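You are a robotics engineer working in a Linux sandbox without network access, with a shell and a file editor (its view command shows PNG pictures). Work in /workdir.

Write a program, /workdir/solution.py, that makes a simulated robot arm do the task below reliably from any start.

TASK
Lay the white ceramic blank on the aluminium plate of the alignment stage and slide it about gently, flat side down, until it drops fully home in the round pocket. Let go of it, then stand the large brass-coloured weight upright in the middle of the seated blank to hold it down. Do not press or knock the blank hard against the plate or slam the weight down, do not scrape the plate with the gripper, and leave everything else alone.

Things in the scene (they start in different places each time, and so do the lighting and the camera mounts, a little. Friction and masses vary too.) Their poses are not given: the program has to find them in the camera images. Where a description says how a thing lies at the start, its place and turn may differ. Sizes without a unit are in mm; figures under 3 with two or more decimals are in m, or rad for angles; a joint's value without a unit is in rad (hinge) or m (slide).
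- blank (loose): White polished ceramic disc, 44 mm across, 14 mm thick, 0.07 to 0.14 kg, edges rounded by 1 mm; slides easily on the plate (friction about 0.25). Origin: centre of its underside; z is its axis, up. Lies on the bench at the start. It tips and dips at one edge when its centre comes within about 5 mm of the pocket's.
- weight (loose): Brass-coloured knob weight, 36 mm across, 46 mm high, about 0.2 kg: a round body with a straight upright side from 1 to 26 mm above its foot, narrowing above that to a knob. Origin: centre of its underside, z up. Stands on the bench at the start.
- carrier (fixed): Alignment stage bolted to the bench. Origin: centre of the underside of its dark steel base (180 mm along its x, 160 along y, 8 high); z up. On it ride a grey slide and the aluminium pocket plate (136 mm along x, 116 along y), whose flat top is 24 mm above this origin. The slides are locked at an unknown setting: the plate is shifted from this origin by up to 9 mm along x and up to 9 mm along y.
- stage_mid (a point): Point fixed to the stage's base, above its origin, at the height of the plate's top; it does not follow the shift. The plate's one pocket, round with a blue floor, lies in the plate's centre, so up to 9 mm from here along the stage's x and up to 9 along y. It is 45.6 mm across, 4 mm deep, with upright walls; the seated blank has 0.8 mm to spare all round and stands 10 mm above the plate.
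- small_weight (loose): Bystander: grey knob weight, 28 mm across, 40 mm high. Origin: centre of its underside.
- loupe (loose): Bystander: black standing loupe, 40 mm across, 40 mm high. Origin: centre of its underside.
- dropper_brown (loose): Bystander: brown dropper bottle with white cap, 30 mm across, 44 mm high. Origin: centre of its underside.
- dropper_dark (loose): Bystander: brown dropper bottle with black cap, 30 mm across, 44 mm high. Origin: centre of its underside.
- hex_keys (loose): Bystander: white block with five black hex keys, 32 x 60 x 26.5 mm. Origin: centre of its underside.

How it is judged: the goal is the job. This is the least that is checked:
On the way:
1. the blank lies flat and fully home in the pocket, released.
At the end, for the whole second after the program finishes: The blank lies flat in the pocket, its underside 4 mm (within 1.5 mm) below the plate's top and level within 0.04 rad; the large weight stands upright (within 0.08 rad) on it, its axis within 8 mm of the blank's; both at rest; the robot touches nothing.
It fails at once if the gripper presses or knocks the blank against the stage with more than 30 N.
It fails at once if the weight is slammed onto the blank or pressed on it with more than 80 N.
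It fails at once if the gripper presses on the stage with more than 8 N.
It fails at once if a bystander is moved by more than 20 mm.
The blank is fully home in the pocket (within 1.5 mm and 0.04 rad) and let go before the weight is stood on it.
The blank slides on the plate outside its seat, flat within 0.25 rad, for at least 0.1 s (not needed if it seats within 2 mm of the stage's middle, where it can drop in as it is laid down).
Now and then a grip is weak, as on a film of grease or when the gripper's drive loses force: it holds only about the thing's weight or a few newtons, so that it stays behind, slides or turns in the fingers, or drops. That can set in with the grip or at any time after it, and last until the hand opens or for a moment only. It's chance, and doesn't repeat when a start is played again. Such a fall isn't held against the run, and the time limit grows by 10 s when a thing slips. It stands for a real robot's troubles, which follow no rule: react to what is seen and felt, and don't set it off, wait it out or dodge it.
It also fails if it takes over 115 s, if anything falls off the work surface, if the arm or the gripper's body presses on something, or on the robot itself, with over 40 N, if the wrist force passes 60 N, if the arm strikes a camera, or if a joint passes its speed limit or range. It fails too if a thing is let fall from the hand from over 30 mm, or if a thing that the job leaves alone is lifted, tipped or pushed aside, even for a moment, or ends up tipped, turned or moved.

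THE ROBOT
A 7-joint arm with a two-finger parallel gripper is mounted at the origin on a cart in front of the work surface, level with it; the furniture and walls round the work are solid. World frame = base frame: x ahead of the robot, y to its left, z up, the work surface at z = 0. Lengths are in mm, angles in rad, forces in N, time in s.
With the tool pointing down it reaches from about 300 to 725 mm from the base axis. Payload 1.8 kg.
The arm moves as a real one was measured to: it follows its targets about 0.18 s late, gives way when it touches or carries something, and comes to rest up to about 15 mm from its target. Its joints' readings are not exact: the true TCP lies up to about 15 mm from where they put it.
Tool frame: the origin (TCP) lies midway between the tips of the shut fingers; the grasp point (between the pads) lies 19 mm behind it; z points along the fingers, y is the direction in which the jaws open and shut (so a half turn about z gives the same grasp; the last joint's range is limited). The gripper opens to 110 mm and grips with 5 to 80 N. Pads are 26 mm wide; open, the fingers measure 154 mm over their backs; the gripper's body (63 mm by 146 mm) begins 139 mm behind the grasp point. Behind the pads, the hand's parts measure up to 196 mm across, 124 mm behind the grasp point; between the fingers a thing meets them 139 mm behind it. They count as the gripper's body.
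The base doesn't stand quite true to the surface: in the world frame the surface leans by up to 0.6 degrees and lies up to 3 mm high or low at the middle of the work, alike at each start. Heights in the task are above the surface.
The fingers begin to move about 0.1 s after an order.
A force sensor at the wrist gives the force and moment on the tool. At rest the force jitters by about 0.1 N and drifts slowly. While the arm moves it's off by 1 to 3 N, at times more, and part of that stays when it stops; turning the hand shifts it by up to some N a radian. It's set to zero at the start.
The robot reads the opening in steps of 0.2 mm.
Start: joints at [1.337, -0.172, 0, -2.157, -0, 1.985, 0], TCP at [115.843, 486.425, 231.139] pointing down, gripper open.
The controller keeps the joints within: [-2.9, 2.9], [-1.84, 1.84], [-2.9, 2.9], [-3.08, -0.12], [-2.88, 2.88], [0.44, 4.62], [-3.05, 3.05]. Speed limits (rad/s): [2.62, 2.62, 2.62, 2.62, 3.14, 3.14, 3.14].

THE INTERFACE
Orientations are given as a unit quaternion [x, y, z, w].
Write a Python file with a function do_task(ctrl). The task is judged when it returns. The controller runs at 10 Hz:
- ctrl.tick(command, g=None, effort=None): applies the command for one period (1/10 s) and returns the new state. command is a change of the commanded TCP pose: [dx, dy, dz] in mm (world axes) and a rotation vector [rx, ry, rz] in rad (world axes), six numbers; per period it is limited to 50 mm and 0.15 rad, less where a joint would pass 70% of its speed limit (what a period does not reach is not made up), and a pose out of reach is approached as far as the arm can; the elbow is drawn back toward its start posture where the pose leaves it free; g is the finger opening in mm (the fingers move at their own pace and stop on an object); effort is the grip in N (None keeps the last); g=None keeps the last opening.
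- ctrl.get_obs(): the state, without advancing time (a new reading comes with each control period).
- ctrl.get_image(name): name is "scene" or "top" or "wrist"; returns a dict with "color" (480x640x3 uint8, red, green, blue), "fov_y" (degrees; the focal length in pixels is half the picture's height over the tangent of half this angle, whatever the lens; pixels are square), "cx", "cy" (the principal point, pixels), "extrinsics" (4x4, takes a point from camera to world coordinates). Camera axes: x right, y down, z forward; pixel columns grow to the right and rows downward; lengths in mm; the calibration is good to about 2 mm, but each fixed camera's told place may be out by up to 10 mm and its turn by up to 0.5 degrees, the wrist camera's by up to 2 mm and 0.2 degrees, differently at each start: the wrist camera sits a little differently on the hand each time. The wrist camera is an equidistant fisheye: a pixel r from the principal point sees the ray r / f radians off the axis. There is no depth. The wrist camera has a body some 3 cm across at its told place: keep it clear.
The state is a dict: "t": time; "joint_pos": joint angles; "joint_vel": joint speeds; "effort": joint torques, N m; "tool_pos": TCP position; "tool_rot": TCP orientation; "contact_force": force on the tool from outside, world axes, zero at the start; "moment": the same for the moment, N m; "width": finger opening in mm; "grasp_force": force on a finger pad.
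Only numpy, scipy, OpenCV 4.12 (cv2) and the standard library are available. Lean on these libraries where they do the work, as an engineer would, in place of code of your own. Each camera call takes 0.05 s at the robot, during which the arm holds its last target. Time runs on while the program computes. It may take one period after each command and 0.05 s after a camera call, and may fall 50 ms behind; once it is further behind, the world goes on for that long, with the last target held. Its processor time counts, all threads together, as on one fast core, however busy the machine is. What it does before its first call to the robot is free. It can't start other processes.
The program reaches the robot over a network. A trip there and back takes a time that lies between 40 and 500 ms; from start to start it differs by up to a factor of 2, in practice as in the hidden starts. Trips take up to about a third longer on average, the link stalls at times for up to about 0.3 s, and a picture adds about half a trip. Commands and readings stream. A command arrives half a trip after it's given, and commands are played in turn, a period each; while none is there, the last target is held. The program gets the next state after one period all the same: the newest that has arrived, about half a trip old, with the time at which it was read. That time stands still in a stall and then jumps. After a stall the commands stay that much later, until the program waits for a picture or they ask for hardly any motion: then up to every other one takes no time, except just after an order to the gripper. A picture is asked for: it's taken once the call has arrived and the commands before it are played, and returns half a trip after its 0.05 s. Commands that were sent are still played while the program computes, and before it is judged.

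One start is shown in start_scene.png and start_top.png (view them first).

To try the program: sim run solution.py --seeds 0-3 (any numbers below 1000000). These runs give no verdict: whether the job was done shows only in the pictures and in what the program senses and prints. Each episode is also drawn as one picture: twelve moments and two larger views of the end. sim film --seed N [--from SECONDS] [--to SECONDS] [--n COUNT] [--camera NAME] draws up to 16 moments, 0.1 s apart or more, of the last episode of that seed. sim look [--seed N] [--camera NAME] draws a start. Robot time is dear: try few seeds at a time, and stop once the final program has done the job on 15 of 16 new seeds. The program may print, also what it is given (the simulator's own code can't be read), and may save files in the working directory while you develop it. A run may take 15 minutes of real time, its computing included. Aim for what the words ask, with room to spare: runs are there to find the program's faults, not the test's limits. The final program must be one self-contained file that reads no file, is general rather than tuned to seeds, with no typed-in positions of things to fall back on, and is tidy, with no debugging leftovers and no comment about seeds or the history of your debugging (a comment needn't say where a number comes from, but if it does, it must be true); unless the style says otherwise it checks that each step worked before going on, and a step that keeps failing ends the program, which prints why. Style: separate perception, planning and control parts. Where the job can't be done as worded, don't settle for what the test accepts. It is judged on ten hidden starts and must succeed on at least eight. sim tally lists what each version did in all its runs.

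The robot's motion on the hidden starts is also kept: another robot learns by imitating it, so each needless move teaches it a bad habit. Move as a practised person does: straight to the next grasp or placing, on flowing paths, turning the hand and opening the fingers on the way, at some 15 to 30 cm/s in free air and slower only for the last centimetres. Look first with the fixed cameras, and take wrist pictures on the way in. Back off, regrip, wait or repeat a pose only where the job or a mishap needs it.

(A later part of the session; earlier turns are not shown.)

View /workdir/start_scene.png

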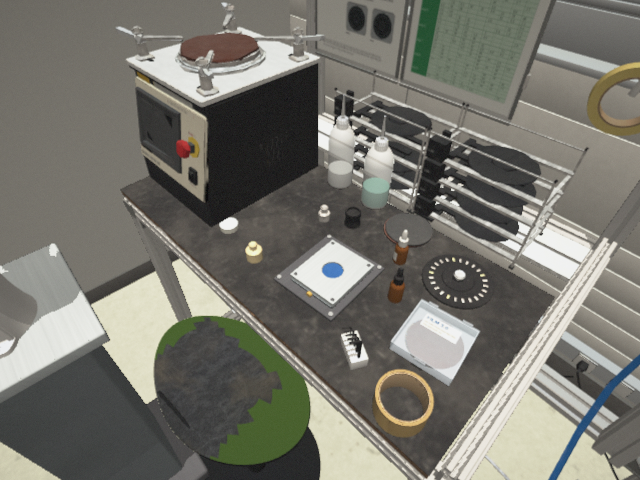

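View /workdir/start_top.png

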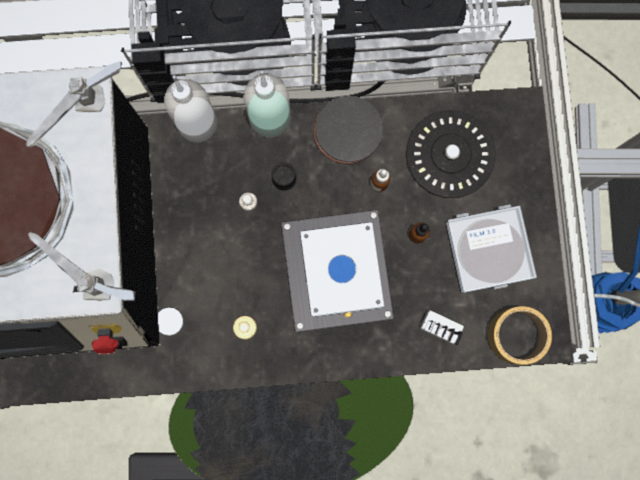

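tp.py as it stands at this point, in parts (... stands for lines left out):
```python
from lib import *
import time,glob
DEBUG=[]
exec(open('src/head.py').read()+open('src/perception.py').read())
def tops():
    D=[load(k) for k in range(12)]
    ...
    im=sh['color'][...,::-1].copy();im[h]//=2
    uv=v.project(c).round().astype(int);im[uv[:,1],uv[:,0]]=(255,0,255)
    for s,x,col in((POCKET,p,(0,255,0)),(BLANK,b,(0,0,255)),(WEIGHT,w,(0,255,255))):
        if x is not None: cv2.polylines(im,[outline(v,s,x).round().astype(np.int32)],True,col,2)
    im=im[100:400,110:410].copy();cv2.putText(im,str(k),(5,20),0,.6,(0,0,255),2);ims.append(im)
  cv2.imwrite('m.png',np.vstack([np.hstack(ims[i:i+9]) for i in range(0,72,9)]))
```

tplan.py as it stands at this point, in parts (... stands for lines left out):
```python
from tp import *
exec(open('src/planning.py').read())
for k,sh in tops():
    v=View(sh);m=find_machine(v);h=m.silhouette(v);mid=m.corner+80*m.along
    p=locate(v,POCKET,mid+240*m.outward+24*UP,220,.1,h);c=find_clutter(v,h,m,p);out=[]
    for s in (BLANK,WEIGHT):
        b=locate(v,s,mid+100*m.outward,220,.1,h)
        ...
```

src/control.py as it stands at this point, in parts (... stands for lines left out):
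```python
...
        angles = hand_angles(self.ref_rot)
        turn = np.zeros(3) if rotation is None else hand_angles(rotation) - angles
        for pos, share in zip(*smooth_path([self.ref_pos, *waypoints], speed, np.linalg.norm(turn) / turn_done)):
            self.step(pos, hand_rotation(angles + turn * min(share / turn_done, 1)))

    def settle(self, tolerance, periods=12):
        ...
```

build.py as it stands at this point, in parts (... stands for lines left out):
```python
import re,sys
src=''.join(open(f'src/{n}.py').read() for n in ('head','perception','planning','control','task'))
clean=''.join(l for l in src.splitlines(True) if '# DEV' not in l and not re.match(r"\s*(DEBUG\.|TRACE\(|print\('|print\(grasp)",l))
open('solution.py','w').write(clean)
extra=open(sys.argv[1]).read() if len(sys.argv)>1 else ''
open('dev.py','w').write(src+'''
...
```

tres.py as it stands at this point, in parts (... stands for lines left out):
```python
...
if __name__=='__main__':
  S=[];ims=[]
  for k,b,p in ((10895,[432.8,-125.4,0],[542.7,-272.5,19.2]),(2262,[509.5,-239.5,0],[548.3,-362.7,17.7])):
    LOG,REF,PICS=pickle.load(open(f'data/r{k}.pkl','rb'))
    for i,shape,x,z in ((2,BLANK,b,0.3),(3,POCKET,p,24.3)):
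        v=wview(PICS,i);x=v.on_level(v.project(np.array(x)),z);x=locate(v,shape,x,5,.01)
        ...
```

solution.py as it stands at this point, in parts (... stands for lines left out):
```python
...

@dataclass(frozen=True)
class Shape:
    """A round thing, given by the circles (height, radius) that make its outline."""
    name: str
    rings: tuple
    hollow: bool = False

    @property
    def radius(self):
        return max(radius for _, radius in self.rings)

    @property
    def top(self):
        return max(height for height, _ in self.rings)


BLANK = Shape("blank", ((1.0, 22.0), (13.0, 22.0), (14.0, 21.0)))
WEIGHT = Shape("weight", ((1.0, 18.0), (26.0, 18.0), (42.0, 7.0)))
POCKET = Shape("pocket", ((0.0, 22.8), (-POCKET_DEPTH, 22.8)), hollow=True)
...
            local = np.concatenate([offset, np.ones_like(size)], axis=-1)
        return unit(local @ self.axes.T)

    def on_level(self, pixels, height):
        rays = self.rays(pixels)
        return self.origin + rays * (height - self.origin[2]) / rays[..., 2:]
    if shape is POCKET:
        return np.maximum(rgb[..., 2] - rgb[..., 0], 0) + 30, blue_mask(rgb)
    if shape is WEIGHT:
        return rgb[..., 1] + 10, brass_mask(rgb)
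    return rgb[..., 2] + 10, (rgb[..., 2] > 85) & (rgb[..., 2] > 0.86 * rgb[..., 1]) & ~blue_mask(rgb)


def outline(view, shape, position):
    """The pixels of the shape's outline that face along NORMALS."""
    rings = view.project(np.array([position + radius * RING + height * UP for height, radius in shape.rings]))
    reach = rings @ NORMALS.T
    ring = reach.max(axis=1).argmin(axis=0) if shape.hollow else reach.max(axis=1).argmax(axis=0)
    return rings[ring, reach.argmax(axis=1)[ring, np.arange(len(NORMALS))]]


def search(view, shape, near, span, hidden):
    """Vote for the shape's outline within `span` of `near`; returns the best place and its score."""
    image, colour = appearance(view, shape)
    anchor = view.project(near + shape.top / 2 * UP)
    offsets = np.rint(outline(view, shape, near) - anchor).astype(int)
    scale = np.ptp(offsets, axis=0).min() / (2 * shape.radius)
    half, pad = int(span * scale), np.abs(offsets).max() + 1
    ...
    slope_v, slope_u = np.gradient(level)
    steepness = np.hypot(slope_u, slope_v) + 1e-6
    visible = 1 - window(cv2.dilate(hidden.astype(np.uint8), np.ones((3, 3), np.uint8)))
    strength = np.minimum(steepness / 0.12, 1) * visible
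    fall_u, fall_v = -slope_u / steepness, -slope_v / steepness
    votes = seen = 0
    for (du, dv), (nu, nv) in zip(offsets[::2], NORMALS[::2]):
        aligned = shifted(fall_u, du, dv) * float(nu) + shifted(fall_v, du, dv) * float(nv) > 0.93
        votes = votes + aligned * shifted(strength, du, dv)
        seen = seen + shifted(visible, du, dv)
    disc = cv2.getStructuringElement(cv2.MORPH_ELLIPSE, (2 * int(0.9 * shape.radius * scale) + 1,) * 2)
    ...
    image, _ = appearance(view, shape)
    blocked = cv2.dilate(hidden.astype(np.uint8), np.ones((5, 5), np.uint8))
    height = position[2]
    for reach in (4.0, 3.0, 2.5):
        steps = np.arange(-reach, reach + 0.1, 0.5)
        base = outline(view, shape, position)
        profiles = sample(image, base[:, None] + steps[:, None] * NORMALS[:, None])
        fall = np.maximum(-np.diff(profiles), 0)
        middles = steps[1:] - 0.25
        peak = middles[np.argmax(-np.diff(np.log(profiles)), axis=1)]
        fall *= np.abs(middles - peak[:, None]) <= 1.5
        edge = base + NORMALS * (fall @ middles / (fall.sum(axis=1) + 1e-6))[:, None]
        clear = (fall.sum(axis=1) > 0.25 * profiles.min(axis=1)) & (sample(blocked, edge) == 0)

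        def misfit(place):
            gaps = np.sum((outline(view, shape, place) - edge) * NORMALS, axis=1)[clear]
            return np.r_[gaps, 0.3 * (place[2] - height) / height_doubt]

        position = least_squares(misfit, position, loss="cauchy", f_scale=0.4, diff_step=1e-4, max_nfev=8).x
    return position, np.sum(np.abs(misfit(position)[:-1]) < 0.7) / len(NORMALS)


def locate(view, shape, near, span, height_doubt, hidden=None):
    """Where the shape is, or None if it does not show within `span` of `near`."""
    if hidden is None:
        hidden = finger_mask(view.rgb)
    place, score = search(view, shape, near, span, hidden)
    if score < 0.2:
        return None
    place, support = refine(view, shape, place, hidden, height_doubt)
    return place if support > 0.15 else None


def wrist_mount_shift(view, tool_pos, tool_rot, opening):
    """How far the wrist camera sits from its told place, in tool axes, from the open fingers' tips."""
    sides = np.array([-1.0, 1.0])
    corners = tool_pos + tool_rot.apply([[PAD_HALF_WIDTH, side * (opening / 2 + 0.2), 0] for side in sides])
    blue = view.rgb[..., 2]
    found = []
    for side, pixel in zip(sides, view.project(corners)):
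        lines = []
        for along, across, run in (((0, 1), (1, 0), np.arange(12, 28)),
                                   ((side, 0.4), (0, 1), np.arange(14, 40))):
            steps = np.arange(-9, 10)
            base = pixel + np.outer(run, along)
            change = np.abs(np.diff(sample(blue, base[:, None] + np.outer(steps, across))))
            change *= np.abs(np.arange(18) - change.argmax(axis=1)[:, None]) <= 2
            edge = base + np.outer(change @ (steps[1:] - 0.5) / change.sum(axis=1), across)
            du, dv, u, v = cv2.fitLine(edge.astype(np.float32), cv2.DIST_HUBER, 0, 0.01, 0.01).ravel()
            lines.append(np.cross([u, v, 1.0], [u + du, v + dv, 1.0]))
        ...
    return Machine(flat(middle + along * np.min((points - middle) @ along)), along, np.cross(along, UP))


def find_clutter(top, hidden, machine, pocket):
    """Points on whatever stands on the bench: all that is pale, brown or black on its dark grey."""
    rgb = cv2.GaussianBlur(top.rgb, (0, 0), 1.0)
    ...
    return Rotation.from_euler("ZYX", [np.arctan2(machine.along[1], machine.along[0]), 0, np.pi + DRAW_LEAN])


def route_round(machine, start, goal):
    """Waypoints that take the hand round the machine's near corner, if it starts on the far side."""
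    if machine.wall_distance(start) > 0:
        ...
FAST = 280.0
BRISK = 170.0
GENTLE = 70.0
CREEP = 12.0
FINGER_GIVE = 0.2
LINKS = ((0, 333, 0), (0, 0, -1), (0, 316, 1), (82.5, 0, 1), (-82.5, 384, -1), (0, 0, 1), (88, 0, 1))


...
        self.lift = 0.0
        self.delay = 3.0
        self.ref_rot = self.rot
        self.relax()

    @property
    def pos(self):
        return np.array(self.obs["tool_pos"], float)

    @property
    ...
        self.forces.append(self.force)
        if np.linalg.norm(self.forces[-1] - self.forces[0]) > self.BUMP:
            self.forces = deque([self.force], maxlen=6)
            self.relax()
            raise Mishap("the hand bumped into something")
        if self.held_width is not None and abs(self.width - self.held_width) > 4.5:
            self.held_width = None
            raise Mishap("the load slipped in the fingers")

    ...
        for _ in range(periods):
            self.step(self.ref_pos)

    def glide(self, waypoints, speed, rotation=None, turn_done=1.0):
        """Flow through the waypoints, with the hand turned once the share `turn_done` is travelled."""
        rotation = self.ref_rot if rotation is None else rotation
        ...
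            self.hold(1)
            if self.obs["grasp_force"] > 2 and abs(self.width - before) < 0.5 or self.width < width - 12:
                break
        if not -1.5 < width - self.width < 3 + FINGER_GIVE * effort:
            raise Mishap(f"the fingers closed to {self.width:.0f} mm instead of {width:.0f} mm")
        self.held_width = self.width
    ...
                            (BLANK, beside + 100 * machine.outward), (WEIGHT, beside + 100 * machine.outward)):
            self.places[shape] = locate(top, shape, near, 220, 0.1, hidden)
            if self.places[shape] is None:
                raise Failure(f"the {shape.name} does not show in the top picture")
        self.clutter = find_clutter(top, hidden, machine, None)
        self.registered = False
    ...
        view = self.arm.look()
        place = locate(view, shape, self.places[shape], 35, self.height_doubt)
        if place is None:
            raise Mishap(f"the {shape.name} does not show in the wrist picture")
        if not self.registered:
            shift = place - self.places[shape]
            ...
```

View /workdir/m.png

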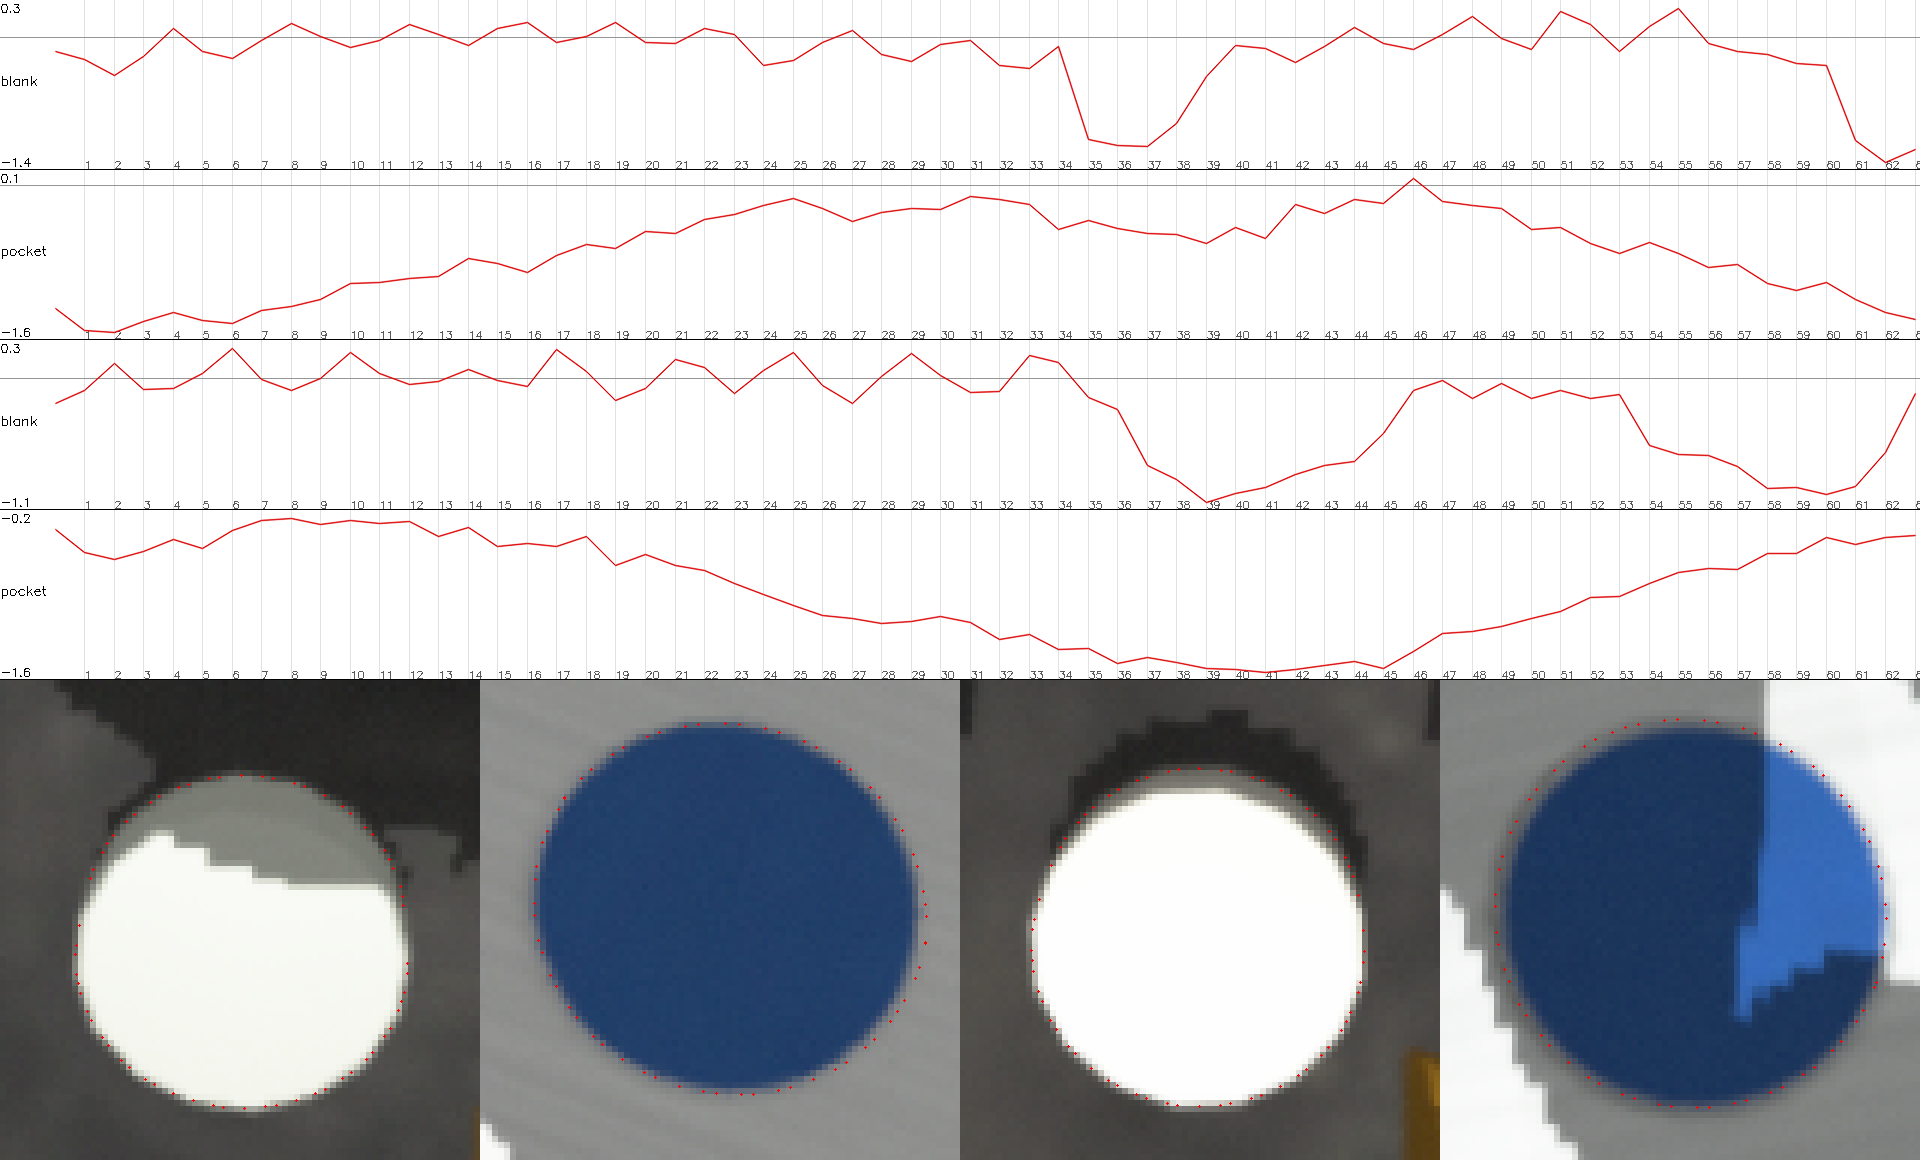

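```bash
cd /workdir; python3 - <<'E'
s=open('src/perception.py').read()
s=s.replace("    hollow: bool = False\n","    hollow: bool = False\n    faint: bool = False\n")
a=s.index("BLANK = Shape");b=s.index("NORMALS = ")
s=s[:a]+'''BLANK = Shape("blank", ((0.8, 22.0), (13.2, 22.0)), 14.0)
BLANK_ON_PLATE = replace(BLANK, faint=True)
WEIGHT = Shape("weight", ((1.0, 18.0), (26.0, 18.0), (42.0, 7.0)), 46.0)
POCKET = Shape("pocket", ((0.0, 22.8), (-POCKET_DEPTH, 22.0)), 0.0, hollow=True)
'''+s[b:]
s=s.replace("    rings: tuple\n","    rings: tuple\n    top: float\n").replace('''
    @property
    def top(self):
        return max(height for height, _ in self.rings)
''','')
s=s.replace('''"""A round thing, given by the circles (height, radius) that make its outline."""''','''"""A round thing, given by the circles (height, radius) that make its outline.

    A hollow one is seen through its rim. A faint one may be lighter or darker than its ground.
    """''')
s=s.replace("return rgb[..., 1] + 10, brass_mask(rgb)","return np.maximum(rgb[..., 0] - rgb[..., 2], 0) + 20, brass_mask(rgb)")
a=s.index("def outline");b=s.index("def search")
s=s[:a]+'''def outline(view, shape, position):
    """The pixels of the shape's outline that face along NORMALS, and how far each is from the next ring."""
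    rings = view.project(np.array([position + radius * RING + height * UP for height, radius in shape.rings]))
    reach = rings @ NORMALS.T
    extent = -reach.max(axis=1) if shape.hollow else reach.max(axis=1)
    ring = extent.argmax(axis=0)
    pixels = rings[ring, reach.argmax(axis=1)[ring, np.arange(len(NORMALS))]]
    return pixels, np.diff(np.sort(extent, axis=0), axis=0)[-1]


'''+s[b:]
s=s.replace("outline(view, shape, near) - anchor","outline(view, shape, near)[0] - anchor")
s=s.replace("np.minimum(steepness / 0.12, 1)","np.minimum(steepness / (0.015 if shape.faint else 0.12), 1)")
s=s.replace('''        aligned = shifted(fall_u, du, dv) * float(nu) + shifted(fall_v, du, dv) * float(nv) > 0.93
''','''        facing = shifted(fall_u, du, dv) * float(nu) + shifted(fall_v, du, dv) * float(nv)
        aligned = (np.abs(facing) if shape.faint else facing) > 0.93
''')
a=s.index("    for reach in (4.0");b=s.index("def wrist_mount_shift")
s=s[:a]+'''    for reach in (4.0, 3.0, 2.5):
        steps = np.arange(-reach, reach + 0.1, 0.5)
        middles = steps[1:] - 0.25
        base, band = outline(view, shape, position)
        profiles = sample(image, base[:, None] + steps[:, None] * NORMALS[:, None])
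        fall = np.abs(np.diff(profiles)) if shape.faint else np.maximum(-np.diff(profiles), 0)
        fall *= np.abs(middles - middles[np.argmax(fall / profiles[:, 1:], axis=1), None]) <= 1.5
        edge = base + NORMALS * (fall @ middles / (fall.sum(axis=1) + 1e-6))[:, None]
        usable = fall.sum(axis=1) > (0.03 if shape.faint else 0.25) * profiles.min(axis=1)
        usable &= sample(blocked, edge) == 0
        if view.fisheye and not shape.hollow:
            # Where only a sliver of the side wall shows, its two edges blur into one.
            usable &= (band < 0.3) | (band > 2.8) | (NORMALS @ view.sinking(position) < 0)

        def misfit(place):
            gaps = np.sum((outline(view, shape, place)[0] - edge) * NORMALS, axis=1)[usable]
            return np.r_[gaps, 0.3 * (place[2] - height) / height_doubt]

        fit = least_squares(lambda move: misfit(position + move), np.zeros(3), loss="cauchy", f_scale=0.4, max_nfev=8)
        position = position + fit.x
    return position, np.sum(np.abs(fit.fun[:-1]) < 0.8) / len(NORMALS)


def locate(view, shape, near, span, height_doubt, hidden=None, least_score=0.45):
    """Where the shape is, or None if it does not show within `span` of `near`."""
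    if hidden is None:
        hidden = finger_mask(view.rgb)
    place, score = search(view, shape, near, span, hidden)
    if score < least_score:
        DEBUG.append((shape.name, place, round(score, 2), 0))
        return None
    place, support = refine(view, shape, place, hidden, height_doubt)
    DEBUG.append((shape.name, place, round(score, 2), float(support)))
    return place


def widest_blue(view, pocket):
    """The width of the widest strip of the pocket's floor that shows."""
    radii = np.arange(0, POCKET.radius + 4, 0.25)
    spokes = view.project(pocket - POCKET_DEPTH * UP + radii[:, None] * RING[:, None])
    blueness = np.maximum(1 - view.rgb[..., 0] / (view.rgb[..., 2] + 1) - 0.15, 0)
    return 0.25 * np.sort(np.minimum(sample(blueness, spokes) / 0.45, 1).sum(axis=1))[-3]


'''+s[b:]
s=s.replace('''    def on_level''','''    def sinking(self, point):
        """The direction in the picture in which a point moves as it sinks."""
        return self.project(point - UP) - self.project(point)

    def on_level''')
s=s.replace("def find_clutter(top, hidden, machine, pocket)","def find_clutter(top, hidden, machine)")
open('src/perception.py','w').write(s)

s=open('src/planning.py').read()
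s=s.replace('''def route_round''','''def draw_goal(place, machine, clutter):
    """The nearby spot, clear of the machine and of other things, to which a blank is drawn."""
    others = cKDTree(clutter[np.linalg.norm(flat(clutter - place), axis=1) > BLANK.radius + 12, :2])
    spots = np.array([place + (out - machine.wall_distance(place)) * machine.outward + along * machine.along
                      for out in (30, 38, 46) for along in (-24, -12, 0, 12, 24)])
    room = others.query((spots + 8 * machine.outward)[:, :2])[0] - BLANK.radius
    aside = np.abs((spots - place) @ machine.along)
    return spots[np.argmax(np.minimum(room, 20) + 0.3 * machine.wall_distance(spots) - 0.1 * aside)]


def route_round''')
open('src/planning.py','w').write(s)

s=open('src/control.py').read()
a=s.index("    def feel");b=s.index("    def grip")
s=s[:a]+'''    def tare(self):
        self.free_force = np.median(self.forces, axis=0)

    def feel(self, direction, distance, threshold, speed=CREEP):
        """Creep along a direction until the force since the last tare resists it; returns whether it did."""
        start, resisted = self.ref_pos, 0
        for travelled in np.r_[np.arange(0, distance, speed / 10)[1:], [distance] * 6]:
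            self.step(start + direction * travelled)
            resisted = resisted + 1 if (self.free_force - self.force) @ direction > threshold else 0
            if resisted == 2:
                self.relax()
                return True
        return False

'''+s[b:]
s=s.replace("        self.relax()\n\n    @property\n    def pos","        self.relax()\n        self.tare()\n\n    @property\n    def pos")
s=s.replace("FINGER_GIVE = 0.2\n","").replace("< 3 + FINGER_GIVE * effort:","< FINGER_GIVE + 3:").replace("CREEP = 12.0\n","CREEP = 12.0\nFINGER_GIVE = 4.0\n")
s=s.replace("abs(self.width - self.held_width) > 4.5","self.width < self.held_width - 3")
open('src/control.py','w').write(s)
E
cat > src/task.py <<'E'
# ---------------------------------------------------------------- task

TRIES = 4
LATEST_TRY = 92.0
EFFORT = {BLANK: 20.0, WEIGHT: 30.0}
HEAVINESS = {BLANK: 1.0, WEIGHT: 2.0}
LAY_OFFSET = 12.0
SLIDE_OPENING = 47.0


class Job:
    """Keeps track of where things are, in the frame of the arm's own readings, and runs the steps."""

    def __init__(self, ctrl):
        self.arm = arm = Arm(ctrl)
        top = arm.look("top")
        arm.mount_shift = wrist_mount_shift(arm.look(), arm.pos, arm.rot, arm.width)
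        self.machine = machine = find_machine(top)
        hidden = machine.silhouette(top)
        beside = machine.corner + 70 * machine.along
        self.places = {}
        for shape, near in ((POCKET, beside + 240 * machine.outward + PLATE_HEIGHT * UP),
                            (BLANK, beside + 100 * machine.outward), (WEIGHT, beside + 100 * machine.outward)):
            self.places[shape] = locate(top, shape, near, 210, 0.1, hidden)
            if self.places[shape] is None:
                raise Failure(f"the {shape.name} does not show in the top picture")
        self.clutter = find_clutter(top, hidden, machine)
        self.registered = False
        self.last_grasp = None

    def register(self, shift):
        """Move everything seen from above by the error that the hand has found in it."""
        self.places = {shape: place + shift for shape, place in self.places.items()}
        self.machine = replace(self.machine, corner=self.machine.corner + shift)
        self.clutter = self.clutter + shift
        self.registered = True

    def sight(self, shape, span=35.0, height_doubt=12.0, least_score=0.45):
        """Take a wrist picture and update the shape's place from it."""
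        view, near = self.arm.look(), self.places[shape]
        place = locate(view, shape, near, span, height_doubt, least_score=least_score)
        if place is None and shape is BLANK:
            place = locate(view, BLANK_ON_PLATE, flat(near) + self.places[POCKET][2] * UP, span, 0.5)
        print('sight', DEBUG[-1], None if place is None else place - near)
        if place is None:
            raise Mishap(f"the {shape.name} does not show in the wrist picture")
        if not self.registered:
            self.register(place - near)
        self.places[shape] = place
        return place

    def vacate(self, shape):
        """Take the shape out of the map of what stands on the bench."""
        self.clutter = self.clutter[np.linalg.norm(flat(self.clutter - self.places[shape]), axis=1) > shape.radius + 10]

    def draw_out_blank(self):
        """Press the shut fingertips on the part of the blank that shows, and draw it clear of the machine."""
        arm, outward = self.arm, self.machine.outward
        rotation = draw_rotation(self.machine)
        back = rotation.apply([0, 0, -1])
        shown = self.machine.wall_distance(self.places[BLANK]) + BLANK.radius
        touch = (BLANK.radius - np.clip(shown - 7, 6, 20)) * outward + BLANK.top * UP
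        arm.opening = 0
        hover = self.places[BLANK] + touch + HOVER * back - 22 * self.machine.along
        arm.glide(route_round(self.machine, arm.ref_pos, hover), FAST, rotation, 0.85)
        # The height is not known yet, but going in along the line of sight makes up for that.
        target = self.sight(BLANK, height_doubt=0.1, least_score=0.2) + touch
        arm.glide([target + 30 * back, target + 14 * back], GENTLE)
        arm.settle(2.0)
        arm.tare()
        if not arm.feel(-back, 36, 1.5, 1.5 * CREEP):
            raise Mishap("the fingertips did not meet the blank")
        print('touch', (arm.pos - target), shown)
        self.register(back * (arm.pos - target)[2] / back[2])
        goal = draw_goal(self.places[BLANK], self.machine, self.clutter)
        self.vacate(BLANK)
        arm.lift = -4.0
        arm.glide([arm.ref_pos + goal - self.places[BLANK]], 0.6 * GENTLE)
        arm.settle([3, 3, np.inf])
        arm.lift = 0.0
        self.places[BLANK] = goal
        return [arm.ref_pos + 35 * back]

    def pick(self, shape, way_out):
        """Grip the shape, going by the given waypoints; returns the grasp and the shape's origin from the TCP."""
        arm = self.arm
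        grasp, clearance = choose_grasp(shape, self.places[shape], self.places[POCKET], self.machine, self.clutter)
        if shape is BLANK and (clearance < -5 or self.machine.wall_distance(self.places[BLANK]) < 20):
            way_out = self.draw_out_blank()
            grasp, clearance = choose_grasp(shape, self.places[shape], self.places[POCKET], self.machine, self.clutter)
        print(grasp, clearance, self.machine.wall_distance(self.places[shape]))
        offset = grasp.offset(shape)
        hover = self.places[shape] + offset + HOVER / grasp.back[2] * grasp.back
        arm.glide(way_out + route_round(self.machine, arm.ref_pos, hover), FAST, grasp.rotation, 0.85,
                  opening=approach_opening(shape))
        partly_hidden = self.machine.wall_distance(self.places[shape]) < shape.radius
        target = self.sight(shape, least_score=0.2 if partly_hidden else 0.45) + offset
        arm.glide([target + (shape.top + 14) * grasp.back, target], GENTLE)
        arm.settle([2.5, 2.5, 1.2])
        arm.grip(2 * shape.radius, EFFORT[shape])
        arm.lift = HEAVINESS[shape]
        self.vacate(shape)
        print('grip err', arm.pos - target, arm.width)
        held, jaw = self.places[shape] - arm.pos, arm.rot.apply([0, 1, 0])
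        self.last_grasp = arm.pos, held
        return grasp, held - jaw * (held @ jaw)

    def carry(self, shape, grasp, held, goal):
        start = self.places[shape]
        level = self.places[POCKET][2] - PLATE_HEIGHT + passing_height(start, goal, self.clutter, self.places[POCKET])
        raised = start + grasp.back * (level - 6 - start[2]) / grasp.back[2]
        self.arm.glide([raised - held, flat(goal) + level * UP - held], BRISK)

    def set_down(self, tcp, what):
        """Lower the load until it is felt to rest, which should be with the TCP at the given place."""
        arm = self.arm
        arm.glide([tcp + 12 * UP, tcp + 4 * UP], 0.7 * GENTLE)
        arm.settle([1.5, 1.5, 3], 8)
        if not arm.feel(-UP, 11, arm.lift + 0.8):
            raise Mishap(f"{what} was not felt to touch down")
        print('down err', arm.pos - tcp)

    def seat_blank(self, way_out):
        arm = self.arm
        grasp, held = self.pick(BLANK, way_out)
        side = grasp.rotation.apply([0, 1, 0])
        side *= np.sign(side @ (self.places[BLANK] - self.places[POCKET]))
        self.carry(BLANK, grasp, held, self.places[POCKET] - 32 * grasp.forward + LAY_OFFSET * side)
        pocket = self.sight(POCKET)
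        arm.tare()
        self.set_down(pocket + LAY_OFFSET * side - held + INJECT * grasp.forward, "the blank")
        arm.release(SLIDE_OPENING)
        self.places[BLANK] = pocket

        # One pad slides the blank in, and is stopped when the blank meets the pocket's far wall.
        play = (SLIDE_OPENING + FINGER_GIVE) / 2 - BLANK.radius
        stop = flat(pocket - held - play * side) + (pocket + grasp.offset(BLANK))[2] * UP + INJECT * grasp.forward
        arm.tare()
        way = stop - arm.ref_pos
        stopped = arm.feel(unit(way), np.linalg.norm(way) + 7, 1.2) and abs((arm.pos - stop) @ side) < 4
        print('push', stopped, (arm.pos - stop) @ np.array([-side, grasp.forward, UP]).T)
        arm.release(approach_opening(BLANK))
        arm.glide([arm.ref_pos + 45 * grasp.back], BRISK)
        view = arm.look()
        found = locate(view, BLANK_ON_PLATE, pocket, 15, 0.5)
        print('gap', widest_blue(view, pocket), DEBUG[-1], None if found is None else found - pocket)
        centred = found is not None and np.linalg.norm(flat(found - pocket)) < 2.0
        if widest_blue(view, pocket) > 2.6 or not (stopped or centred):
            raise Mishap("the blank did not drop home")

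    def stand_weight(self, way_out):
        arm = self.arm
        grasp, held = self.pick(WEIGHT, way_out)
        seat = self.places[POCKET] + (BLANK.top - POCKET_DEPTH) * UP
        self.carry(WEIGHT, grasp, held, seat)
        arm.tare()
        self.set_down(seat - held, "the weight")
        arm.release(approach_opening(WEIGHT))
        self.places[WEIGHT] = seat
        arm.glide([arm.ref_pos + HOVER * grasp.back], BRISK)
        miss = self.sight(WEIGHT, height_doubt=0.5) - seat
        if np.linalg.norm(flat(miss)) > 5.5:
            raise Mishap("the weight is not in the middle of the blank")

    def recover(self, shape):
        """Put back whatever is still in the fingers, then find the shape again from higher up."""
        arm = self.arm
        if arm.opening == 0 and self.last_grasp is not None:
            picked_at, held = self.last_grasp
            where = arm.pos + held
            arm.held_width = None
            arm.relax()
            arm.hold(3)
            if arm.width > 5:
                arm.glide([arm.ref_pos + 20 * UP, flat(picked_at) + (arm.ref_pos[2] + 20) * UP], BRISK)
                arm.tare()
                arm.feel(-UP, arm.ref_pos[2] - picked_at[2], 3.0, 3 * CREEP)
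            else:
                self.places[shape] = flat(where) + self.places[shape][2] * UP
        self.last_grasp = None
        arm.release(approach_opening(shape) + 14)
        back = arm.ref_rot.apply([0, 0, -1])
        arm.glide([arm.ref_pos + 40 * back, self.places[shape] + 120 * back], BRISK)
        self.sight(shape, span=120.0, height_doubt=20.0)

    def persist(self, step, shape):
        """Run a step, trying again after a mishap."""
        for attempt in range(TRIES):
            try:
                if attempt:
                    self.recover(shape)
                return step([])
            except Mishap as mishap:
                reason = mishap
                print(f"at {self.arm.obs['t']:.1f} s {mishap}")
                if self.arm.obs["t"] > LATEST_TRY:
                    break
        raise Failure(f"giving up on the {shape.name}: {reason}")


def do_task(ctrl):
    try:
        job = Job(ctrl)
        job.persist(job.seat_blank, BLANK)
        job.persist(job.stand_weight, WEIGHT)
    except Failure as failure:
        print("stopped:", failure)
    else:
        print("done: the blank is seated and the weight stands on it")
E
python3 - <<'E'
s=open('/workdir/src/control.py').read()
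s=s.replace("rotation=None, turn_done=1.0):","rotation=None, turn_done=1.0, opening=None):")
s=s.replace("""            self.step(pos, hand_rotation(""","""            if opening is not None and share > 0.4:
                self.opening = opening
            self.step(pos, hand_rotation(""")
open('/workdir/src/control.py','w').write(s)
s=open('/workdir/build.py').read()
s=s.replace("open('solution.py','w').write(clean)","open('solution.py','w').write(clean.replace(' + INJECT * grasp.forward',''))").replace("DEBUG=[];","INJECT=0;DEBUG=[];")
open('/workdir/build.py','w').write(s)
E
sed -i 's/find_clutter(v,h,m,p)/find_clutter(v,h,m)/; s/outline(v,s,x)/outline(v,s,x)[0]/' tp.py tplan.py
sed -i 's/sl=Slerp.*$/a0=np.array([1.337,0,0]);sl=lambda u:hand_rotation(a0+u[:,None]*(hand_angles(g.rotation)-a0))/; s/mid=m.corner+80/mid=m.corner+70/; s/,220,/,210,/g' tplan.py
python3 tplan.py | cut -c1-200; python3 -c "
from tres import *
for k,b,p in ((10895,[432.8,-125.4,0],[542.7,-272.5,24]),(2262,[509.5,-239.5,0],[548.3,-362.7,24])):
    LOG,REF,PICS=pickle.load(open(f'data/r{k}.pkl','rb'))
    locate(wview(PICS,2),BLANK,np.array(b),30,12);p=locate(wview(PICS,3),POCKET,np.array(p),30,12);v=wview(PICS,4);locate(v,BLANK_ON_PLATE,p,80,.5);locate(v,BLANK,p,80,.5);print(widest_blue(v,p));locate(wview(PICS,6),WEIGHT,p+10*UP,35,.5)
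for d in DEBUG: print(d)
"
```

```text
0 [ 523. -230.] sc 1.00 d= 190 yaw -1.50 lean 0.07 clr    9 h 48 path 20 n38 draw 11 | [ 522. -116.] sc 0.97 d=  76 yaw -1.50 lean 0.49 clr   29 h 60 0.04
1 [ 638. -113.] sc 1.00 d=  74 yaw -1.49 lean 0.35 clr   18 h 60 path 9 n41 draw 24 | [424. -78.] sc 0.95 d=  23 yaw -2.39 lean 0.28 clr   14 h 60 0.04
2 [595. -30.] sc 0.83 d=   4 yaw -1.49 lean 0.56 clr   15 h 60 path -8 n39 draw 24 | [689. -78.] sc 1.00 d=  58 yaw -1.49 lean 0.35 clr   12 h 60 0.04
3 [ 444. -118.] sc 1.00 d=  71 yaw -1.50 lean 0.00 clr    7 h 60 path 10 n34 draw 22 | [ 690. -166.] sc 1.00 d= 136 yaw -0.60 lean 0.21 clr   15 h 60 0.04
4 [441. -72.] sc 1.00 d=  22 yaw -2.10 lean 0.28 clr   13 h 60 path 22 n34 draw 20 | [ 623. -173.] sc 0.79 d= 136 yaw -1.20 lean 0.21 clr   11 h 60 0.04
5 [530. -91.] sc 1.00 d=  52 yaw -1.50 lean 0.56 clr   29 h 60 path -8 n37 draw 11 | [ 564. -177.] sc 0.86 d= 140 yaw -1.50 lean 0.28 clr   17 h 60 0.04
6 [ 675. -247.] sc 1.00 d= 215 yaw -1.49 lean 0.07 clr   21 h 60 path 25 n43 draw 23 | [562. -63.] sc 0.77 d=  22 yaw -1.49 lean 0.56 clr    9 h 48 0.04
7 [600. -72.] sc 1.00 d=  36 yaw -1.49 lean 0.49 clr   13 h 48 path -2 n39 draw 23 | [ 423. -162.] sc 0.88 d= 111 yaw -1.49 lean 0.21 clr   18 h 48 0.04
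8 [ 495. -130.] sc 1.00 d=  89 yaw -1.50 lean 0.42 clr   19 h 60 path 2 n35 draw 12 | [ 618. -181.] sc 0.88 d= 149 yaw -1.20 lean 0.21 clr   12 h 60 0.04
9 [647. -42.] sc 0.83 d=   6 yaw -1.50 lean 0.56 clr   26 h 60 path -8 n41 draw 24 | [ 426. -169.] sc 0.86 d= 116 yaw -1.50 lean 0.00 clr   12 h 60 0.04
10 [ 583. -235.] sc 1.00 d= 198 yaw -1.49 lean 0.14 clr   24 h 48 path 18 n40 draw 19 | [ 470. -117.] sc 0.99 d=  72 yaw -1.49 lean 0.49 clr   26 h 60 0.04
11 [ 470. -173.] sc 1.00 d= 126 yaw -1.49 lean 0.28 clr    9 h 60 path 11 n36 draw 12 | [ 565. -144.] sc 1.00 d= 105 yaw -1.49 lean 0.35 clr   12 h 48 0.04
100 [534. -27.] sc 0.75 d=  -3 yaw -1.22 lean 0.56 clr   -2 h 60 path -12 n37 draw 12 | [ 504. -103.] sc 0.90 d=  72 yaw -1.52 lean 0.49 clr   25 h 60 0.04
101 [627. -22.] sc 0.57 d= -14 yaw -1.53 lean 0.56 clr   12 h 60 path -8 n40 draw 24 | [412. -99.] sc 0.95 d=  53 yaw -1.53 lean 0.07 clr   11 h 60 0.04
102 [ 547. -153.] sc 1.00 d=  95 yaw -1.47 lean 0.42 clr   20 h 48 path 2 n38 draw 10 | [666. -92.] sc 1.00 d=  47 yaw -1.47 lean 0.42 clr   21 h 60 0.04
103 [ 434. -211.] sc 1.00 d= 174 yaw -1.51 lean 0.07 clr   19 h 48 path 21 n35 draw 21 | [511. -75.] sc 0.88 d=  43 yaw -1.81 lean 0.56 clr   17 h 48 0.04
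104 [ 536. -145.] sc 1.00 d=  98 yaw -1.50 lean 0.42 clr   24 h 48 path 1 n37 draw 10 | [ 412. -161.] sc 0.98 d= 106 yaw -1.50 lean 0.00 clr   23 h 60 0.04
105 [ 609. -125.] sc 1.00 d=  74 yaw -1.18 lean 0.35 clr   15 h 60 path 7 n40 draw 21 | [ 701. -182.] sc 0.89 d= 139 yaw -1.78 lean 0.14 clr   13 h 60 0.04
106 [658. -26.] sc 0.89 d=  12 yaw -1.53 lean 0.49 clr   15 h 60 path -3 n40 draw 24 | [ 421. -173.] sc 1.00 d= 148 yaw -1.53 lean 0.00 clr   20 h 60 0.04
107 NONE | [ 581. -109.] sc 0.88 d=  66 yaw -1.19 lean 0.35 clr   12 h 60 0.04
108 [ 604. -122.] sc 1.00 d=  74 yaw -1.53 lean 0.42 clr   11 h 60 path -0 n39 draw 19 | [ 667. -251.] sc 0.98 d= 206 yaw -1.53 lean 0.07 clr   17 h 60 0.04
109 [ 637. -190.] sc 1.00 d= 153 yaw -0.93 lean 0.14 clr   11 h 60 path 24 n41 draw 24 | [ 440. -104.] sc 0.93 d=  58 yaw -2.13 lean 0.14 clr    9 h 60 0.04
110 [706. -60.] sc 1.00 d=  29 yaw -1.83 lean 0.49 clr   17 h 60 path -1 n42 draw -22 | [ 553. -169.] sc 0.99 d= 133 yaw -1.53 lean 0.28 clr   12 h 48 0.04
111 [ 545. -185.] sc 1.00 d= 134 yaw -1.48 lean 0.28 clr    9 h 48 path 11 n38 draw 14 | [ 643. -145.] sc 0.89 d= 103 yaw -0.88 lean 0.28 clr   15 h 60 0.04
112 [ 474. -193.] sc 1.00 d= 132 yaw -2.40 lean 0.28 clr   12 h 60 path 24 n36 draw 11 | [588. -98.] sc 0.99 d=  45 yaw -2.10 lean 0.63 clr   21 h 60 0.04
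113 [ 533. -166.] sc 1.00 d= 121 yaw -1.53 lean 0.35 clr   22 h 48 path 5 n37 draw 11 | [ 446. -159.] sc 0.86 d= 110 yaw -1.53 lean 0.00 clr   10 h 60 0.04
114 [ 644. -177.] sc 1.00 d= 139 yaw -1.52 lean 0.21 clr   10 h 60 path 15 n41 draw 24 | [ 556. -186.] sc 0.74 d= 142 yaw -1.52 lean 0.28 clr   20 h 60 0.04
115 [ 428. -111.] sc 1.00 d=  59 yaw -2.11 lean 0.07 clr   12 h 48 path 22 n34 draw 22 | [ 524. -134.] sc 0.85 d=  87 yaw -1.51 lean 0.42 clr   14 h 48 0.04
116 [705. -59.] sc 1.00 d=  47 yaw -1.83 lean 0.42 clr   15 h 60 path 4 n42 draw -22 | [577. -49.] sc 0.92 d=  32 yaw -1.23 lean 0.49 clr   19 h 60 0.04
117 [ 710. -132.] sc 1.00 d=  87 yaw -1.53 lean 0.28 clr   10 h 60 path 12 n43 draw -12 | [ 480. -159.] sc 0.95 d= 103 yaw -1.53 lean 0.35 clr   11 h 60 0.04
118 [622. -72.] sc 1.00 d=  40 yaw -1.52 lean 0.42 clr   16 h 60 path 1 n40 draw 24 | [ 509. -175.] sc 0.94 d= 138 yaw -1.52 lean 0.28 clr   15 h 48 0.04
119 [ 508. -172.] sc 1.00 d= 141 yaw -1.48 lean 0.28 clr   17 h 60 path 11 n36 draw 11 | [ 477. -241.] sc 0.87 d= 208 yaw -2.68 lean 0.14 clr   41 h 60 0.04
120 [582. -19.] sc 0.75 d=  -5 yaw -1.49 lean 0.56 clr    3 h 48 path -8 n38 draw 19 | [ 440. -113.] sc 0.83 d=  78 yaw -1.49 lean 0.00 clr   12 h 60 0.04
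121 [ 550. -166.] sc 1.00 d= 133 yaw -1.50 lean 0.28 clr   10 h 48 path 10 n38 draw 14 | [467. -67.] sc 1.00 d=  28 yaw -1.80 lean 0.56 clr   13 h 60 0.04
122 [656. -12.] sc 0.70 d=  -6 yaw -1.48 lean 0.56 clr   21 h 48 path -5 n41 draw 24 | [ 430. -164.] sc 0.95 d= 125 yaw -1.48 lean 0.00 clr   15 h 60 0.04
123 [ 449. -199.] sc 1.00 d= 154 yaw -1.82 lean 0.07 clr   10 h 60 path 24 n35 draw 24 | [634. -93.] sc 0.99 d=  58 yaw -1.52 lean 0.42 clr   14 h 60 0.04
124 [493. -66.] sc 0.65 d=  11 yaw -1.50 lean 0.56 clr  -10 h 60 path -7 n36 draw 10 | [ 536. -172.] sc 0.99 d= 120 yaw -1.50 lean 0.35 clr   21 h 60 0.04
125 [ 691. -188.] sc 1.00 d= 143 yaw -1.52 lean 0.14 clr    9 h 60 path 20 n43 draw 12 | [ 547. -178.] sc 0.92 d= 127 yaw -1.52 lean 0.35 clr   28 h 48 0.04
126 [ 569. -156.] sc 1.00 d= 132 yaw -1.49 lean 0.28 clr   10 h 60 path 11 n38 draw 15 | [ 658. -125.] sc 0.95 d= 108 yaw -1.49 lean 0.21 clr   13 h 60 0.04
127 [622. -78.] sc 1.00 d=  37 yaw -1.50 lean 0.42 clr   12 h 60 path 2 n40 draw 24 | [ 578. -181.] sc 0.99 d= 137 yaw -1.50 lean 0.28 clr   15 h 60 0.04
128 [ 513. -200.] sc 1.00 d= 162 yaw -1.18 lean 0.21 clr   13 h 60 path 14 n37 draw 11 | [574. -24.] sc 0.70 d=  -7 yaw -1.78 lean 0.63 clr   -7 h 60 0.04
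129 [663. -27.] sc 0.75 d=  -5 yaw -1.53 lean 0.56 clr   23 h 60 path -7 n41 draw 15 | [ 494. -162.] sc 0.99 d= 124 yaw -1.53 lean 0.35 clr   26 h 48 0.04
130 [594. -15.] sc 0.69 d=  -9 yaw -1.48 lean 0.56 clr    4 h 60 path -7 n39 draw 20 | [ 533. -112.] sc 0.82 d=  82 yaw -1.48 lean 0.42 clr   10 h 60 0.04
131 [569. -68.] sc 0.92 d=  16 yaw -1.53 lean 0.49 clr  -14 h 48 path -4 n38 draw 11 | [ 646. -211.] sc 0.89 d= 162 yaw -1.53 lean 0.21 clr   21 h 48 0.04
132 [ 524. -191.] sc 1.00 d= 158 yaw -1.53 lean 0.21 clr   16 h 48 path 13 n37 draw 11 | [657. -71.] sc 0.98 d=  43 yaw -1.53 lean 0.42 clr   17 h 60 0.04
133 [ 679. -201.] sc 1.00 d= 166 yaw -1.49 lean 0.07 clr   10 h 60 path 24 n43 draw 9 | [ 402. -148.] sc 0.93 d=  90 yaw -1.49 lean 0.00 clr   20 h 48 0.04
134 [ 448. -132.] sc 1.00 d=  79 yaw -1.50 lean 0.42 clr   11 h 48 path 2 n35 draw 14 | [ 641. -250.] sc 1.00 d= 209 yaw -2.10 lean 0.07 clr   16 h 60 0.04
135 [578. -82.] sc 1.00 d=  37 yaw -1.82 lean 0.56 clr    7 h 60 path -4 n38 draw 13 | [ 610. -224.] sc 1.00 d= 179 yaw -1.52 lean 0.14 clr   12 h 48 0.04
136 [581. -89.] sc 1.00 d=  55 yaw -1.53 lean 0.49 clr   13 h 60 path -4 n38 draw 17 | [ 624. -207.] sc 0.88 d= 174 yaw -2.13 lean 0.21 clr   15 h 60 0.04
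137 [ 570. -190.] sc 1.00 d= 148 yaw -1.49 lean 0.28 clr   23 h 48 path 11 n39 draw 13 | [ 451. -226.] sc 0.85 d= 174 yaw -1.49 lean 0.07 clr   21 h 60 0.04
138 [ 542. -177.] sc 1.00 d= 138 yaw -1.51 lean 0.28 clr   14 h 60 path 9 n38 draw 13 | [ 450. -101.] sc 0.98 d=  56 yaw -2.11 lean 0.28 clr   10 h 60 0.04
139 [598. -98.] sc 1.00 d=  56 yaw -1.53 lean 0.42 clr   15 h 48 path 1 n39 draw 24 | [ 449. -178.] sc 0.98 d= 131 yaw -1.83 lean 0.21 clr   13 h 60 0.04
140 [616. -30.] sc 0.92 d=  16 yaw -1.51 lean 0.49 clr   14 h 60 path -3 n39 draw 24 | [ 446. -118.] sc 0.98 d=  95 yaw -1.51 lean 0.00 clr    8 h 48 0.04
141 [404. -69.] sc 1.00 d=  37 yaw -2.71 lean 0.21 clr   20 h 48 path 34 n32 draw 24 | [ 654. -136.] sc 1.00 d= 119 yaw -1.21 lean 0.21 clr   25 h 60 0.04
142 [427. -83.] sc 1.00 d=  58 yaw -1.52 lean 0.07 clr   12 h 48 path 19 n33 draw 22 | [ 590. -125.] sc 0.94 d= 108 yaw -1.52 lean 0.35 clr   21 h 60 0.04
143 [649. -83.] sc 1.00 d=  44 yaw -1.49 lean 0.42 clr   18 h 60 path 4 n41 draw 24 | [ 450. -165.] sc 1.00 d= 109 yaw -1.79 lean 0.21 clr    9 h 60 0.04
144 [593. -13.] sc 0.57 d= -15 yaw -1.49 lean 0.56 clr    9 h 60 path -7 n39 draw 24 | [ 591. -117.] sc 0.85 d=  88 yaw -1.49 lean 0.35 clr   10 h 48 0.04
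145 [ 538. -212.] sc 1.00 d= 178 yaw -1.53 lean 0.14 clr   15 h 48 path 17 n37 draw 11 | [ 531. -128.] sc 0.88 d=  94 yaw -1.53 lean 0.42 clr   22 h 60 0.04
146 [ 454. -235.] sc 1.00 d= 179 yaw -1.48 lean 0.07 clr   22 h 48 path 22 n36 draw 18 | [ 548. -119.] sc 1.00 d=  72 yaw -1.48 lean 0.49 clr   25 h 60 0.04
147 [ 650. -207.] sc 1.00 d= 189 yaw -0.88 lean 0.07 clr   11 h 60 path 24 n42 draw 24 | [436. -95.] sc 1.00 d=  59 yaw -2.08 lean 0.21 clr   10 h 48 0.04
148 [ 514. -231.] sc 1.00 d= 176 yaw -1.51 lean 0.14 clr   14 h 48 path 19 n37 draw 11 | [701. -83.] sc 0.98 d=  40 yaw -1.51 lean 0.42 clr   18 h 60 0.04
149 [ 594. -178.] sc 1.00 d= 145 yaw -1.53 lean 0.28 clr   26 h 60 path 9 n39 draw 24 | [ 475. -180.] sc 0.99 d= 143 yaw -1.83 lean 0.21 clr   13 h 60 0.04
150 [ 678. -141.] sc 1.00 d= 103 yaw -1.51 lean 0.28 clr   25 h 60 path 13 n42 draw 7 | [582. -96.] sc 0.68 d=  52 yaw -1.21 lean 0.42 clr   18 h 60 0.04
151 [ 529. -141.] sc 1.00 d=  91 yaw -1.50 lean 0.42 clr   17 h 48 path 2 n37 draw 10 | [631. -98.] sc 1.00 d=  54 yaw -1.50 lean 0.42 clr   11 h 60 0.04
152 [ 680. -193.] sc 1.00 d= 159 yaw -1.52 lean 0.14 clr   15 h 60 path 20 n42 draw 12 | [541. -78.] sc 0.93 d=  38 yaw -1.52 lean 0.56 clr   18 h 48 0.04
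153 [ 675. -220.] sc 1.00 d= 198 yaw -1.52 lean 0.07 clr   15 h 60 path 24 n42 draw 23 | [ 411. -249.] sc 0.96 d= 212 yaw -1.52 lean 0.00 clr   50 h 60 0.04
154 [ 557. -114.] sc 1.00 d=  77 yaw -1.52 lean 0.49 clr   29 h 60 path -4 n38 draw 13 | [ 656. -194.] sc 0.90 d= 161 yaw -1.52 lean 0.14 clr   11 h 60 0.04
155 [ 643. -160.] sc 1.00 d= 139 yaw -1.53 lean 0.21 clr   11 h 60 path 14 n40 draw 24 | [ 517. -126.] sc 0.71 d=  99 yaw -1.53 lean 0.42 clr   27 h 48 0.04
156 [ 422. -101.] sc 1.00 d=  45 yaw -2.11 lean 0.14 clr   11 h 60 path 27 n34 draw 21 | [ 537. -149.] sc 1.00 d= 100 yaw -1.51 lean 0.42 clr   27 h 48 0.04
157 [630. -58.] sc 1.00 d=  30 yaw -1.51 lean 0.49 clr   20 h 48 path -2 n40 draw 24 | [ 478. -122.] sc 0.97 d=  85 yaw -1.51 lean 0.42 clr   15 h 60 0.04
158 [ 470. -104.] sc 1.00 d=  72 yaw -2.13 lean 0.35 clr   12 h 60 path 16 n34 draw 14 | [540. -60.] sc 1.00 d=  31 yaw -1.23 lean 0.56 clr   15 h 60 0.04
159 [459. -61.] sc 0.59 d=   4 yaw -2.09 lean 0.49 clr   10 h 48 path 9 n35 draw 12 | [ 580. -177.] sc 0.97 d= 129 yaw -1.49 lean 0.28 clr   13 h 48 0.04
1.1308372
0.8884368
('blank', array([ 432.81, -125.25,   -0.14]), 1.0, 0.828125)
('pocket', array([ 542.  , -274.15,   25.35]), 1.0, 1.0)
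('blank', array([ 542.12, -276.68,   25.39]), 0.48, 0.375)
('blank', array([ 605.61, -262.15,   25.35]), 0.27, 0)
('weight', array([ 533.92, -272.98,   34.61]), 1.0, 0.859375)
('blank', array([ 509.47, -239.68,    0.89]), 1.0, 0.703125)
('pocket', array([ 547.48, -363.82,   25.22]), 1.0, 1.0)
('blank', array([ 548.42, -360.71,   25.24]), 0.55, 0.296875)
('blank', array([ 548.01, -360.76,   25.22]), 0.42, 0)
('weight', array([ 548.58, -357.69,   32.16]), 0.96, 0.828125)
```

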